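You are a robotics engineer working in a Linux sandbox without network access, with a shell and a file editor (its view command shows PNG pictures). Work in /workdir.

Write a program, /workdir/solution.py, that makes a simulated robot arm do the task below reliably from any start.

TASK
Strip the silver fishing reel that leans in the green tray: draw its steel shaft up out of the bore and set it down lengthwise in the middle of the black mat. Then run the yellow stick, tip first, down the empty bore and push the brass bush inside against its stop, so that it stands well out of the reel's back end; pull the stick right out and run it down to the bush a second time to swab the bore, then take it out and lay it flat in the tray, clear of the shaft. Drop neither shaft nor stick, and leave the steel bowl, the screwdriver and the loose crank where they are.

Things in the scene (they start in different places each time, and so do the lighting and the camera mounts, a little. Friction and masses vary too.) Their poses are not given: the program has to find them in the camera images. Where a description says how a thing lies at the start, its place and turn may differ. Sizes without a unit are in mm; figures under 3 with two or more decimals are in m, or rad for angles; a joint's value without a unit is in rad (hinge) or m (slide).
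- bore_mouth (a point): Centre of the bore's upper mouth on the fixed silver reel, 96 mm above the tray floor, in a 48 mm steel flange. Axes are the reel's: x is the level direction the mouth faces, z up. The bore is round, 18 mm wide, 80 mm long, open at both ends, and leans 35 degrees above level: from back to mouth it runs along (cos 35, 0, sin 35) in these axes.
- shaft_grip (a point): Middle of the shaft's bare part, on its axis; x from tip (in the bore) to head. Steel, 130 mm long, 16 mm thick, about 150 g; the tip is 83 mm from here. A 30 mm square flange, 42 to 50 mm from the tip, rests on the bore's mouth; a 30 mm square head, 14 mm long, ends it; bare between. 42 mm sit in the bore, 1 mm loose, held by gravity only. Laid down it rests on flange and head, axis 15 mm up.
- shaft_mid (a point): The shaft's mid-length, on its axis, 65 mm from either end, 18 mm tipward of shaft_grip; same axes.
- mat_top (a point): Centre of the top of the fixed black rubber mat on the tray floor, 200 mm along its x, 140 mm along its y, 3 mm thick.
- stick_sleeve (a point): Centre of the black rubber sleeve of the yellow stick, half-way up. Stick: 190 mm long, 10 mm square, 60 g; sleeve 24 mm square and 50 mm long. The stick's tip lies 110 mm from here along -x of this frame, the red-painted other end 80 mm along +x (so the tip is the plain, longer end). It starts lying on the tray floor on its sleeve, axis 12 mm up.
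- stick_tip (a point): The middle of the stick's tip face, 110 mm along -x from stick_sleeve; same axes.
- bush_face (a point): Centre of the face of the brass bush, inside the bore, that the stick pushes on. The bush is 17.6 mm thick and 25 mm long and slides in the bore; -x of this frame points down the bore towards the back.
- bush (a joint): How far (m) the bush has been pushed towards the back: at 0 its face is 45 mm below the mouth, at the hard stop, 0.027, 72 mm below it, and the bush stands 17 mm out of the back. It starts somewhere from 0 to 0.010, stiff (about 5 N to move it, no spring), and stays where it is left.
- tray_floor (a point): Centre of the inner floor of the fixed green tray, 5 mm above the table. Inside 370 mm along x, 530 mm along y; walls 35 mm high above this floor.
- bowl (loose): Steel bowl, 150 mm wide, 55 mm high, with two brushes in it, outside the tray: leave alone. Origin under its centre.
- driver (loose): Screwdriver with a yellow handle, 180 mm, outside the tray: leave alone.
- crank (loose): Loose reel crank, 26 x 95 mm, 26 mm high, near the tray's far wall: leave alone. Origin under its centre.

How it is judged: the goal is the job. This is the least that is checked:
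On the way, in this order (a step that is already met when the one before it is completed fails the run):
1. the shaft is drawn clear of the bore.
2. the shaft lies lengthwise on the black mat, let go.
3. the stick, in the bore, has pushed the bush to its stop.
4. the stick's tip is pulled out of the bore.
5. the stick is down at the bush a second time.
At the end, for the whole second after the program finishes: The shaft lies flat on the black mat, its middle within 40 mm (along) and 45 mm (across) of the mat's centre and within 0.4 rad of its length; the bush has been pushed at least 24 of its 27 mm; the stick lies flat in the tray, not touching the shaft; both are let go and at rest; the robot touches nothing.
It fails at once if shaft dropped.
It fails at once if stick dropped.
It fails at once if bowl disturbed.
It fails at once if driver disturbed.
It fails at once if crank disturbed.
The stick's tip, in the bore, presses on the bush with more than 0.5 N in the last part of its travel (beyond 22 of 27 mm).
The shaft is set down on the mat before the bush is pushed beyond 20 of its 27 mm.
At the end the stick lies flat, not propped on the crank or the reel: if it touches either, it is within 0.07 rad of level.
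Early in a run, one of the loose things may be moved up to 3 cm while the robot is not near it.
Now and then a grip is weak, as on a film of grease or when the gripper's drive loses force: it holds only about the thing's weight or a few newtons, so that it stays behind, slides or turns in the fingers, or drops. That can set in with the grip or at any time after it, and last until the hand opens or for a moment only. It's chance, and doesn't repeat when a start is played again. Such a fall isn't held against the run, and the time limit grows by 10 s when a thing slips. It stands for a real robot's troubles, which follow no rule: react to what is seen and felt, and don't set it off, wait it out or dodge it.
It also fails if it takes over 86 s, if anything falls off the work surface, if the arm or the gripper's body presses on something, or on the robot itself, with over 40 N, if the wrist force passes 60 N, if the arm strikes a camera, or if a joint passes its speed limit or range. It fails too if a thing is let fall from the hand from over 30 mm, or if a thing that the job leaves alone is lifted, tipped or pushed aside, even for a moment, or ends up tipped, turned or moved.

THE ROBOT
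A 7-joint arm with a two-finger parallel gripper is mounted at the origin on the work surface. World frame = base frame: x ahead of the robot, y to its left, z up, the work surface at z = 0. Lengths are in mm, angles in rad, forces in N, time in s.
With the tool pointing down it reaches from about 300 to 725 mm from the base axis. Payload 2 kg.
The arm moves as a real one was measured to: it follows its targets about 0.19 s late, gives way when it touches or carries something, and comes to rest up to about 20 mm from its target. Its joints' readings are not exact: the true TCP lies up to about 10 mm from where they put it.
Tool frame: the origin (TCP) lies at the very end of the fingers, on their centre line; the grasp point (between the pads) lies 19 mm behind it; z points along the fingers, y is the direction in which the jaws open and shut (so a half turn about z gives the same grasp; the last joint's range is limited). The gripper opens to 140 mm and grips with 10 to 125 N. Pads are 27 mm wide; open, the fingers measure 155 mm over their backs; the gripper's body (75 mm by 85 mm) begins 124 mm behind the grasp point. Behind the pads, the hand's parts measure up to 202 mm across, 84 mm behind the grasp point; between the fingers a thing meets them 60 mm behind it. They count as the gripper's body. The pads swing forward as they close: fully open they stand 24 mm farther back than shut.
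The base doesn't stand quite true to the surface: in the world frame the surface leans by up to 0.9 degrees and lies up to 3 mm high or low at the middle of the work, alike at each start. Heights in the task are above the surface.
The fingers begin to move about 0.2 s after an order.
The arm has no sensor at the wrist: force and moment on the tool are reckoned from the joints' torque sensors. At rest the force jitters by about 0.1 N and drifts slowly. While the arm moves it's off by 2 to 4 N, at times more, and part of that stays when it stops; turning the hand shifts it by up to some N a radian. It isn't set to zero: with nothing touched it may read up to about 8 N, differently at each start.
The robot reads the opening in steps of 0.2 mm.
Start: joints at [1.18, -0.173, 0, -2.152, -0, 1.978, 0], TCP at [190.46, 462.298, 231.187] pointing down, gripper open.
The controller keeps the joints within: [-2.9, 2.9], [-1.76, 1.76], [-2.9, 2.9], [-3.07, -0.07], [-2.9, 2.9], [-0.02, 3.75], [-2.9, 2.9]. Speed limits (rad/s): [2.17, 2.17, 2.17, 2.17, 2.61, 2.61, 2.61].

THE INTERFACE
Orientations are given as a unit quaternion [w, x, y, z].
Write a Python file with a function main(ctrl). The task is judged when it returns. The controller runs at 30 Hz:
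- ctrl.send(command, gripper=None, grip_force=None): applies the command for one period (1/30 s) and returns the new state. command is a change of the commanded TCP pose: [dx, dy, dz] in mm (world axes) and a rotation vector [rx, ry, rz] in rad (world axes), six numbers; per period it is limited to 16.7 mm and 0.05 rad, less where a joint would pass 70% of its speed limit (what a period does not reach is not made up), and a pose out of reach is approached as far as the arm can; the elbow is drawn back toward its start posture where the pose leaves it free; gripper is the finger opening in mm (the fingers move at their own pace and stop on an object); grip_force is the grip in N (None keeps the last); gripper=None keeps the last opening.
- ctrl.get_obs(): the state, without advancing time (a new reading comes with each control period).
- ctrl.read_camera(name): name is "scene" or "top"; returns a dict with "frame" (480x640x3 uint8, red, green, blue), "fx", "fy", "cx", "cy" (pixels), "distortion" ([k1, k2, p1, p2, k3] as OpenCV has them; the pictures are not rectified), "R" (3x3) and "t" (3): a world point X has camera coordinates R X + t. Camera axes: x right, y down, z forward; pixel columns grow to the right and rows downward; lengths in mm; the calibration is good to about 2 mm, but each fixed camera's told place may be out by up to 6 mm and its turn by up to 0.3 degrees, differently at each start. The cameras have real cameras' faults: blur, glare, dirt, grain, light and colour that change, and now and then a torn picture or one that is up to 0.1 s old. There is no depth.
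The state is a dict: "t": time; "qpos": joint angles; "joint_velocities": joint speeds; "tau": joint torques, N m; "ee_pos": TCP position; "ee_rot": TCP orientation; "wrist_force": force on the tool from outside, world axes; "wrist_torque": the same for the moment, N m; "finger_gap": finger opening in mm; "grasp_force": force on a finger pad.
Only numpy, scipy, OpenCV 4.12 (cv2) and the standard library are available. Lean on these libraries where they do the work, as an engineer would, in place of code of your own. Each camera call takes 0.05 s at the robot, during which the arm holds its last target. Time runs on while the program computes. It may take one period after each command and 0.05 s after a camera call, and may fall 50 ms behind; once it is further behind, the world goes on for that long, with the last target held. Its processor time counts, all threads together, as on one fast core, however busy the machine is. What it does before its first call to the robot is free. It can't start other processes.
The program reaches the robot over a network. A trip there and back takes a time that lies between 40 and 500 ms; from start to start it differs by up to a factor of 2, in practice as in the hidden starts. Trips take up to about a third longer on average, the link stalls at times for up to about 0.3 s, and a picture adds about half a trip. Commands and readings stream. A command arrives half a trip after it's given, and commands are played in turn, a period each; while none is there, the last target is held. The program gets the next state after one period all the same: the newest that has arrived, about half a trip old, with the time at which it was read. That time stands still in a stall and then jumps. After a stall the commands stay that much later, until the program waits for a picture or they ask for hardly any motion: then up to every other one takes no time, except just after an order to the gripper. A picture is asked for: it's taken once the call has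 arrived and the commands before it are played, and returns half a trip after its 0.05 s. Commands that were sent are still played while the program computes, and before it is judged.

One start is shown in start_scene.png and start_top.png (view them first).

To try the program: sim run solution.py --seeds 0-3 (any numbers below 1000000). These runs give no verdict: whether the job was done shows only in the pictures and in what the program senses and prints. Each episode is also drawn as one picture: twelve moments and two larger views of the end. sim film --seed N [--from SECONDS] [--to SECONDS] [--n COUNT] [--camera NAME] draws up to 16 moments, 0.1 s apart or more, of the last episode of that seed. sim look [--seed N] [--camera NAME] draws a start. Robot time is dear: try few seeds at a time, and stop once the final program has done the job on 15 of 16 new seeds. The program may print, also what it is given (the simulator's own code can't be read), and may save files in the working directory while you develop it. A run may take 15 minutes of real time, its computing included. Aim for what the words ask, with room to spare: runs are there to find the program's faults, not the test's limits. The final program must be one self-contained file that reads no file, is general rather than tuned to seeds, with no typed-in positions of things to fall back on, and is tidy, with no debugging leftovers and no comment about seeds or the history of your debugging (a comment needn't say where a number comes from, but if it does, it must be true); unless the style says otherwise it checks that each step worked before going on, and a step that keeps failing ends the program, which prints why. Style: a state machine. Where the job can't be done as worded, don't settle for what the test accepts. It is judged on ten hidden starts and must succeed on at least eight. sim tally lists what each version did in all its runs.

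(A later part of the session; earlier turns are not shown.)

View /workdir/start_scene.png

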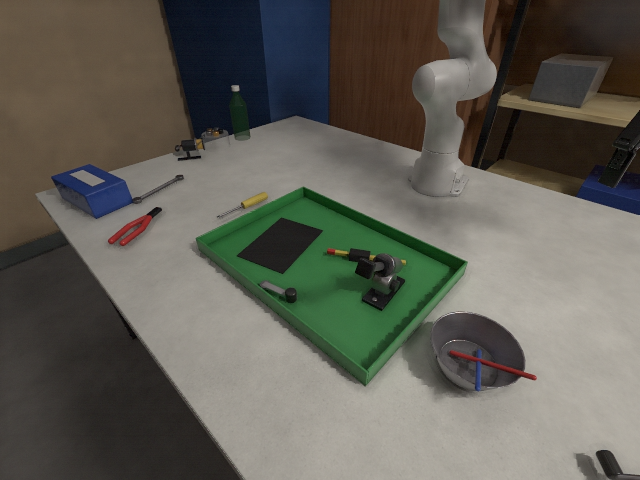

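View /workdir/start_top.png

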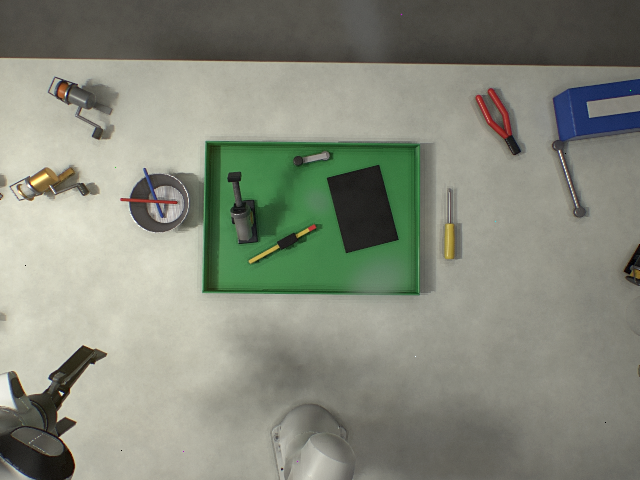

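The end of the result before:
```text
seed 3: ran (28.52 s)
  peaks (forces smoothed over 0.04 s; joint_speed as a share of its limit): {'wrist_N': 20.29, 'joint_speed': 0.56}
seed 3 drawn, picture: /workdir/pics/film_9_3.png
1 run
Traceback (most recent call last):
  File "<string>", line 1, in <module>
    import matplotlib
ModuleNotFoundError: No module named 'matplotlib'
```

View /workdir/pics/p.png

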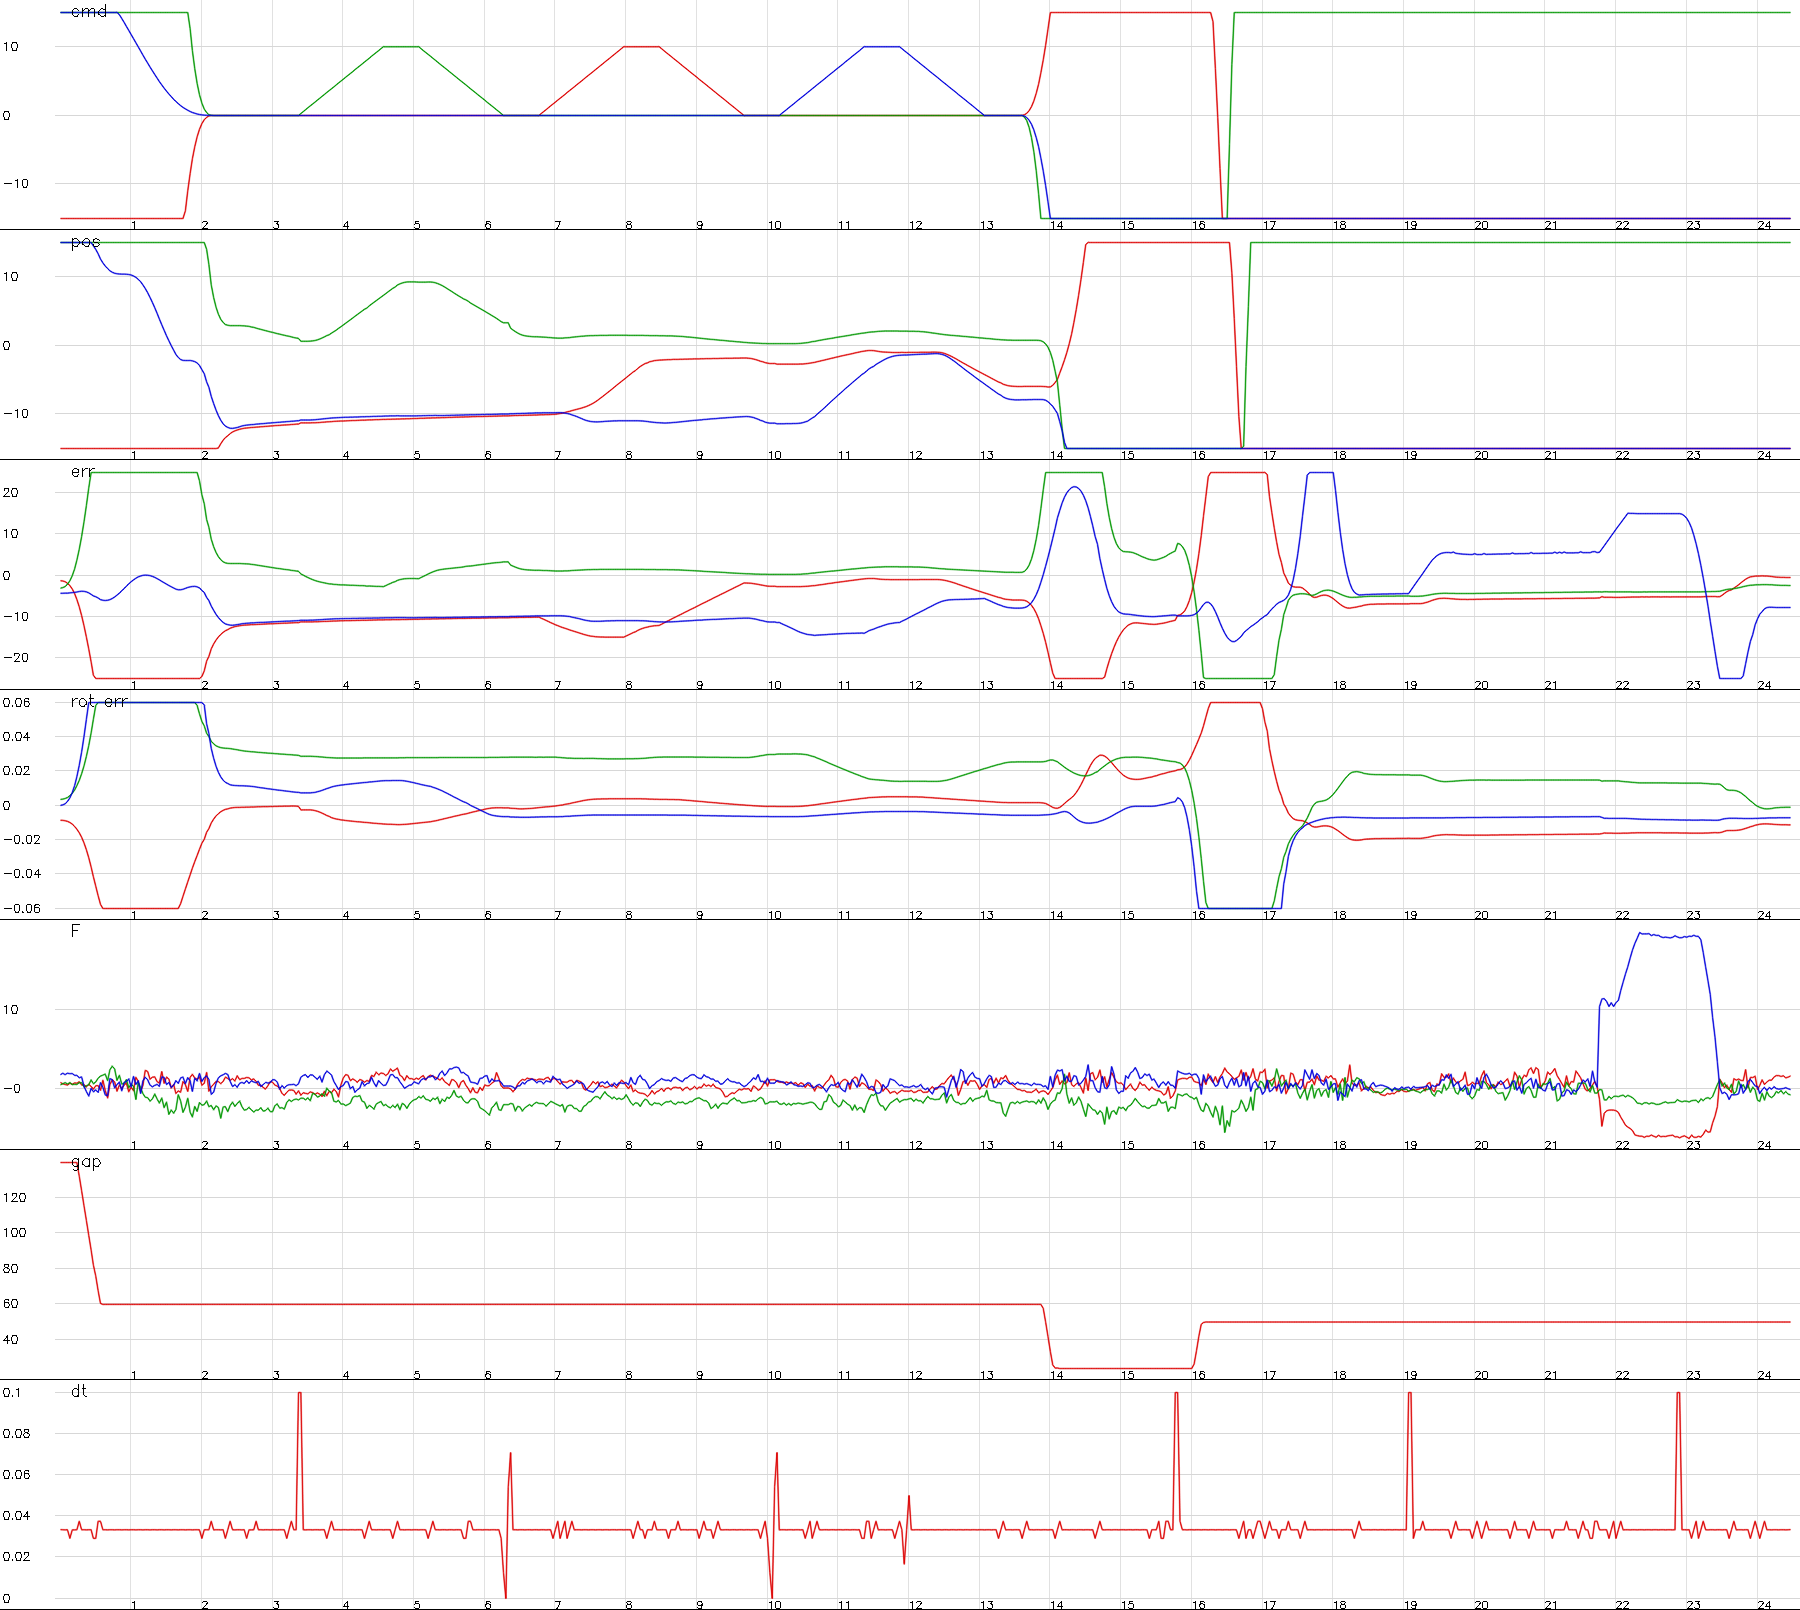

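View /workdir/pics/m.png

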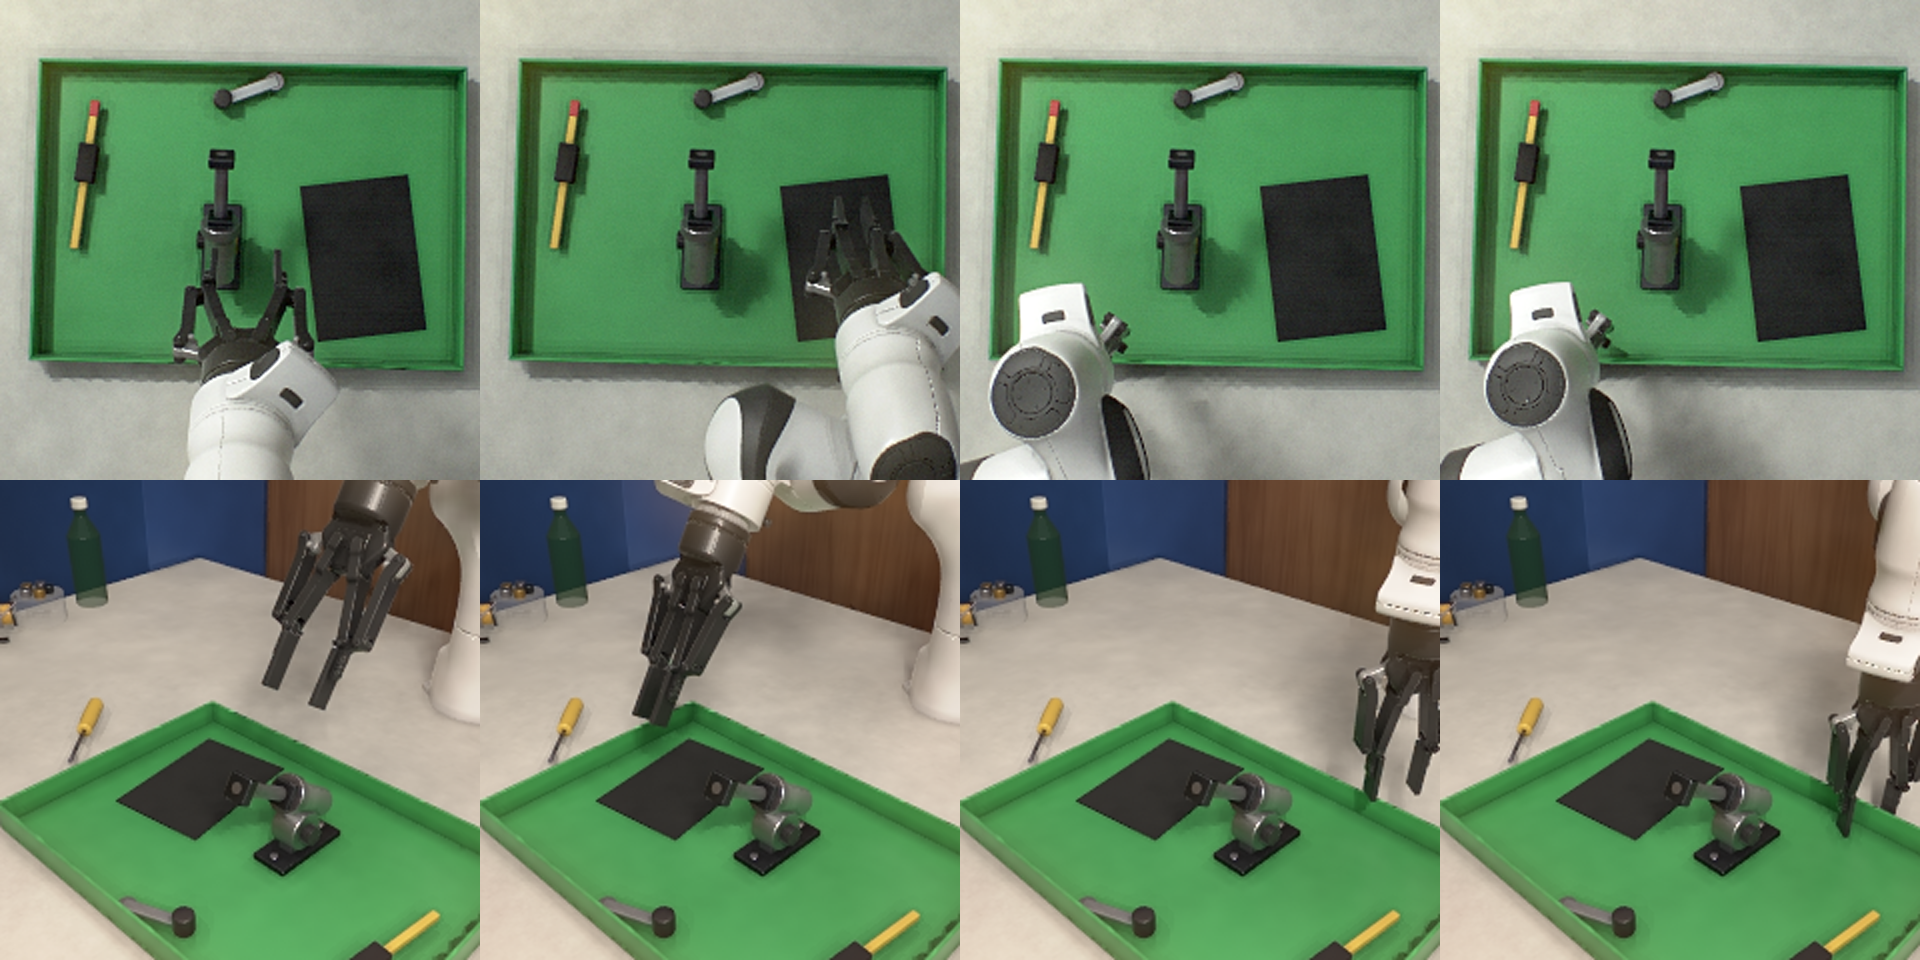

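```bash
cd /workdir; cat > dev/kin.py <<'E'
import numpy as np
from scipy.spatial.transform import Rotation as Ro
DH=[(0,333,0),(0,0,-1),(0,316,1),(82.5,0,1),(-82.5,384,-1),(0,0,1),(88,0,1)]
def fk(q,L=107+233.):
    T=np.eye(4);ax=[];og=[]
    for (a,d,sa),th in zip(DH,q):
        ca=1-abs(sa);c,s=np.cos(th),np.sin(th)
        T=T@np.array([[c,-s,0,a],[s*ca,c*ca,-sa,-d*sa],[s*sa,c*sa,ca,d*ca],[0,0,0,1]])
        ax.append(T[:3,2]);og.append(T[:3,3])
    p=T[:3,3]+L*T[:3,2];ax=np.array(ax)
    return p,T[:3,:3],np.vstack([np.cross(ax,p-np.array(og)).T,ax.T])
E
cat > dev/a2.py <<'E'
import pickle,numpy as np,cv2,sys
sys.path.insert(0,'dev'); from plot import plot; from kin import *
np.set_printoptions(precision=4,suppress=True,linewidth=150)
L,P=pickle.load(open('data/dyn.pkl','rb'))
q0=np.array([1.18,-0.173,0,-2.152,0,1.978,0])
for i in (0,100,450,600):
    o=L[i][2];p,R,J=fk(o['qpos'],0); print(R.T@(o['ee_pos']-p),Ro.from_matrix(R.T@Ro.from_quat(o['ee_rot'],scalar_first=True).as_matrix()).as_rotvec(),o['qpos'])
Lt=(R.T@(o['ee_pos']-p))[2]
Q=np.array([l[2]['qpos'] for l in L]);t=np.arange(len(L))/30
E=[];TAU=[]
for i,(pc,qc,o) in enumerate(L):
    pc,qc,_=L[max(i-7,0)]
    p,R,J=fk(o['qpos'],Lt);J[:3]/=1000
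    e=np.r_[(pc-o['ee_pos'])/1000,(Ro.from_quat(qc)*Ro.from_quat(o['ee_rot'],scalar_first=True).inv()).as_rotvec()]
    dq=np.linalg.pinv(J)@e;E.append(dq)
    TAU.append(np.array([40,30,50,25,35,25,10])*dq+J.T@(np.array([400,400,400,15,15,15])*e))
E=np.array(E);V=np.array([l[2]['joint_velocities'] for l in L])
plot(t,[(f'j{j+1} err(mrad) vel(mrad/s)/4 tau*10',np.clip(np.c_[E[:,j]*1e3,V[:,j]*250,np.array(TAU)[:,j]*5],-40,40)) for j in range(7)],'pics/p.png')
E
python3 dev/a2.py
```

View /workdir/pics/p.png

```text
[ -0.     -0.    350.866] [ 0.  0. -0.] [ 1.18   -0.1715  0.     -2.1588 -0.      1.978   0.    ]
[ -0.     -0.    350.866] [ 0.  0. -0.] [ 0.2304 -0.6468 -0.3241 -2.9068 -0.488   2.8396  0.3295]
[  0.     -0.    350.866] [0. 0. 0.] [ 0.5254 -0.3034 -0.8902 -2.7287 -0.0245  3.0742 -0.374 ]
[  0.     -0.    350.866] [ 0.  0. -0.] [ 0.4094 -0.2414 -0.074  -2.7269 -0.0465  2.4659 -0.6187]
```

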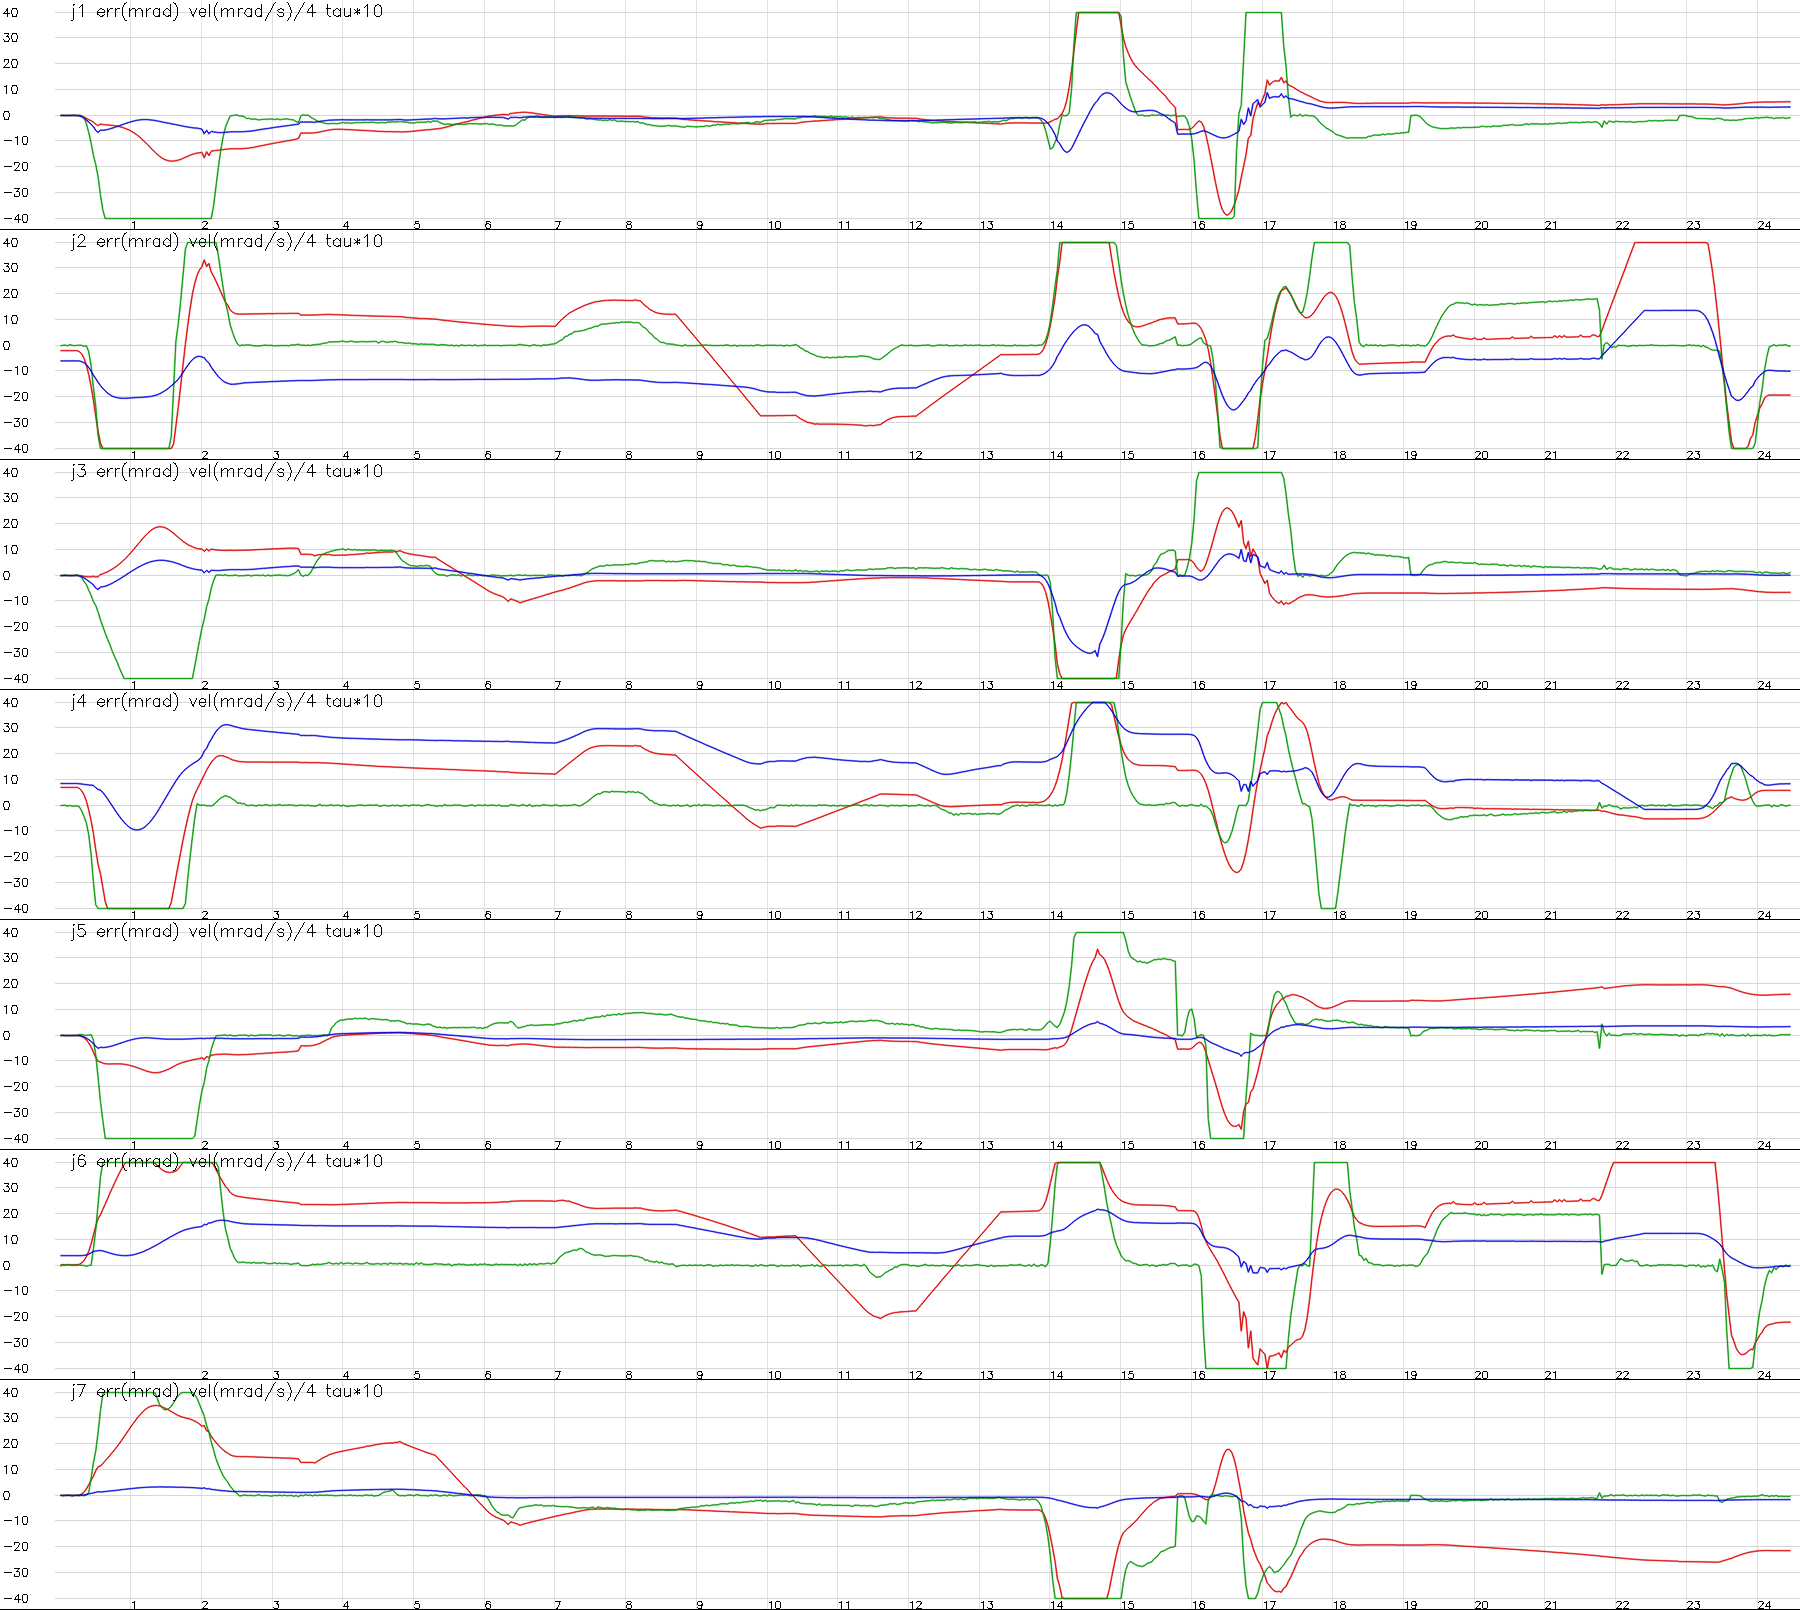

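```bash
cd /workdir; sed -i 's/L=107+233./L=350.866/' dev/kin.py; (cat dev/kin.py; cat <<'E'
import pickle
def main(ctrl):
    o=ctrl.get_obs(); L=[]
    st={'p':o['ee_pos'].copy(),'R':Ro.from_quat(o['ee_rot'],scalar_first=True),'o':o,'d':np.zeros(6),'A':0,'N':4,'ki':0,'c':np.zeros(6)}
    H=[(st['p'],st['R'])]*12
    def step(p,R,g=None):
        o=st['o']; pd,Rd=H[-7]
        e=np.r_[pd-o['ee_pos'],(Rd*Ro.from_quat(o['ee_rot'],scalar_first=True).inv()).as_rotvec()]
        _,_,J=fk(o['qpos']);Jm=J.copy();Jm[:3]/=1000
        K=np.diag([40,30,50,25,35,25,10])+Jm.T@np.diag([400,400,400,15,15,15])@Jm
        d=J@np.linalg.solve(K,np.array([.5,.6,.4,1.,.3,.9,.2])*[1,-1,1,1,1,1,1])*st['A']*np.sign(np.sin(2*np.pi*(len(L)+.5)/st['N']))
        u=np.r_[p-st['p'],(R*st['R'].inv()).as_rotvec()]+st['ki']*e/30+d-st['d']; st['d']=d
        o=ctrl.send(u,g); st['o']=o
        st['p']=p;st['R']=R; H.append((p,R)); L.append((p,R.as_quat(),o,u)); return o
    def move(p,R,T,g=None,lin=False):
        p0,R0=st['p'],st['R']; p=np.array(p,float); w=(R*R0.inv()).as_rotvec(); n=int(T*30)
        for i in range(1,n+1):
            s=i/n
            if not lin: s=s**3*(10-15*s+6*s*s)
            step(p0+(p-p0)*s,Ro.from_rotvec(w*s)*R0,g)
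    def hold(T,g=None): move(st['p'],st['R'],T,g)
    def tool(yaw,tilt): return Ro.from_euler('ZYX',[yaw,-tilt,np.pi])
    R=tool(0,np.radians(30))
    move([640,0,230],R,2.2,24); hold(.3); st['ki']=2.5; hold(1.5)
    for A,N in ((0,4),(.8,4),(1.5,4),(.9,6)):
        st['A']=A;st['N']=N
        for d in ([0,0,3],[0,3,-3],[-3,-3,0],[3,0,0]):
            move(st['p']+R.apply(d),R,.2); hold(1.05)
    pickle.dump(L,open('/workdir/data/dyn2.pkl','wb'))
E
) > dev/dyn2.py; sim run dev/dyn2.py --seeds 3; cat > dev/a3.py <<'E'
import pickle,numpy as np,cv2,sys
sys.path.insert(0,'dev'); from plot import plot
from scipy.spatial.transform import Rotation as Ro
L=pickle.load(open('data/dyn2.pkl','rb'))[60:]
t=np.arange(len(L))/30+2
c=np.array([l[0] for l in L]); g=lambda k:np.array([l[2][k] for l in L])
R=Ro.from_quat(L[-1][1]).inv()
a=R.apply(c-[640,0,230]);b=R.apply(g('ee_pos')-[640,0,230])
re=(Ro.from_quat(g('ee_rot'),scalar_first=True)*Ro.from_quat([l[1] for l in L]).inv()).as_rotvec()
plot(t,[('xyz'[k],np.clip(np.c_[a[:,k],b[:,k]],-6,6)) for k in range(3)]+[('rot err',np.clip(re,-.03,.03)),('F',g('wrist_force')),('u',[l[3][:3] for l in L])],'pics/p.png')
E
python3 dev/a3.py
```

View /workdir/pics/p.png

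```text
seed 3: ran (25.14 s)
  peaks (forces smoothed over 0.04 s; joint_speed as a share of its limit): {'wrist_N': 1.42, 'joint_speed': 0.35}
seed 3 drawn, picture: /workdir/pics/film_10_3.png
1 run
```

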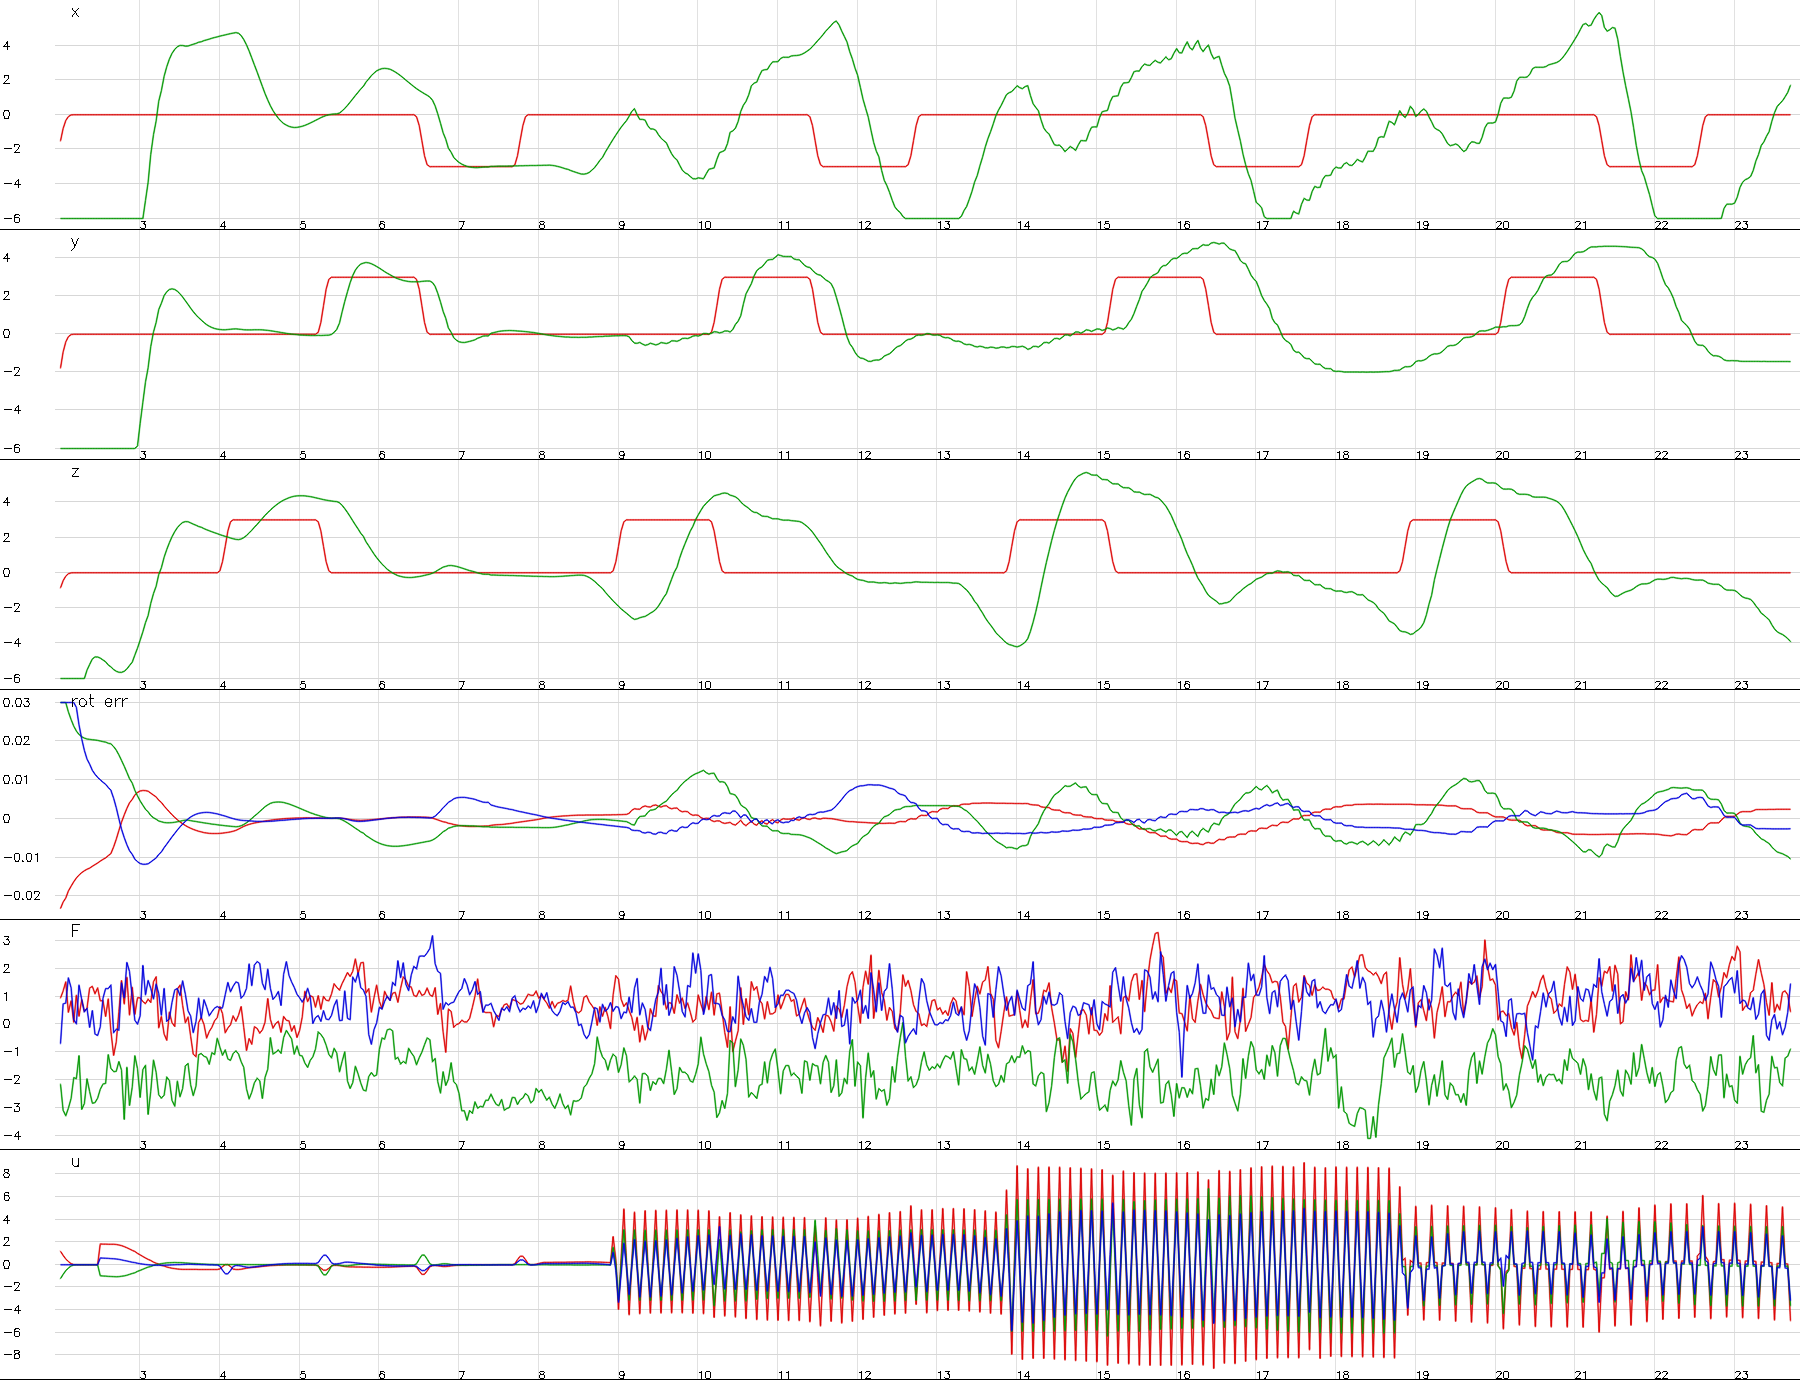

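```bash
cd /workdir; which gcc cc clang; cat > dev/a4.py <<'E'
import pickle,numpy as np,cv2,sys
sys.path.insert(0,'dev'); from plot import plot; from kin import *
np.set_printoptions(precision=3,suppress=True,linewidth=150)
q0=np.array([1.18,-0.173,0,-2.152,0,1.978,0])
def emulate(U,kn=0.02):
    q=q0.copy();Q=[];S=[]
    for u in U:
        p,R,J=fk(q);pt=p+u[:3];Rt=Ro.from_rotvec(u[3:]).as_matrix()@R;qn=q.copy()
        for it in range(3):
            p,R,J=fk(qn);Ji=np.linalg.pinv(J)
            qn=qn+Ji@np.r_[pt-p,Ro.from_matrix(Rt@R.T).as_rotvec()]+(it==0)*kn*(np.eye(7)-Ji@J)@(q0-qn)
        s=max(1,np.max(np.abs(qn-q)/(np.array([2.17]*4+[2.61]*3)*.7/30)));S.append(s)
        q=q+(qn-q)/s;Q.append(q)
    return np.array(Q),np.array(S)
def load():
    L,_=pickle.load(open('data/dyn.pkl','rb'))
    P=np.array([[190.46,462.298,231.187]]+[l[0] for l in L]);R=Ro.from_quat([Ro.from_euler('ZX',[1.18,np.pi]).as_quat()]+[l[1] for l in L])
    U1=np.c_[np.diff(P,axis=0),(R[1:]*R[:-1].inv()).as_rotvec()]
    L2=pickle.load(open('data/dyn2.pkl','rb'))
    return (U1,[l[2] for l in L]),(np.array([l[3] for l in L2]),[l[2] for l in L2])
if __name__=='__main__':
    D=load()
    for U,O in D:
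        Q=np.array([o['qpos'] for o in O])
        for kn in (.005,.01,.02,.04):
            Qc,S=emulate(U,kn);print(kn,S.max(),np.abs(Qc[:-7]-Q[7:]).mean(0))
    Qc,S=emulate(U,.01);t=np.arange(len(U))/30
    plot(t[80:],[(f'j{j+1}',np.c_[Qc[80:,j],Q[80:,j]]*1000) for j in range(7)],'pics/p.png')
E
python3 dev/a4.py
```

View /workdir/pics/p.png

```text
0.005 1 [0.152 0.026 0.17  0.016 0.099 0.022 0.065]
0.01 1 [0.133 0.025 0.144 0.014 0.068 0.025 0.047]
0.02 1 [0.139 0.025 0.15  0.013 0.077 0.027 0.054]
0.04 1 [0.144 0.026 0.158 0.012 0.086 0.029 0.06 ]
0.005 1 [0.45  0.02  0.468 0.044 0.124 0.016 0.07 ]
0.01 1 [0.444 0.02  0.463 0.044 0.122 0.016 0.069]
0.02 1 [0.441 0.02  0.46  0.044 0.121 0.016 0.068]
0.04 1 [0.44  0.02  0.458 0.044 0.12  0.016 0.068]
which: no gcc in (/usr/local/sbin:/usr/local/bin:/usr/sbin:/usr/bin:/sbin:/bin)
which: no cc in (/usr/local/sbin:/usr/local/bin:/usr/sbin:/usr/bin:/sbin:/bin)
which: no clang in (/usr/local/sbin:/usr/local/bin:/usr/sbin:/usr/bin:/sbin:/bin)
```

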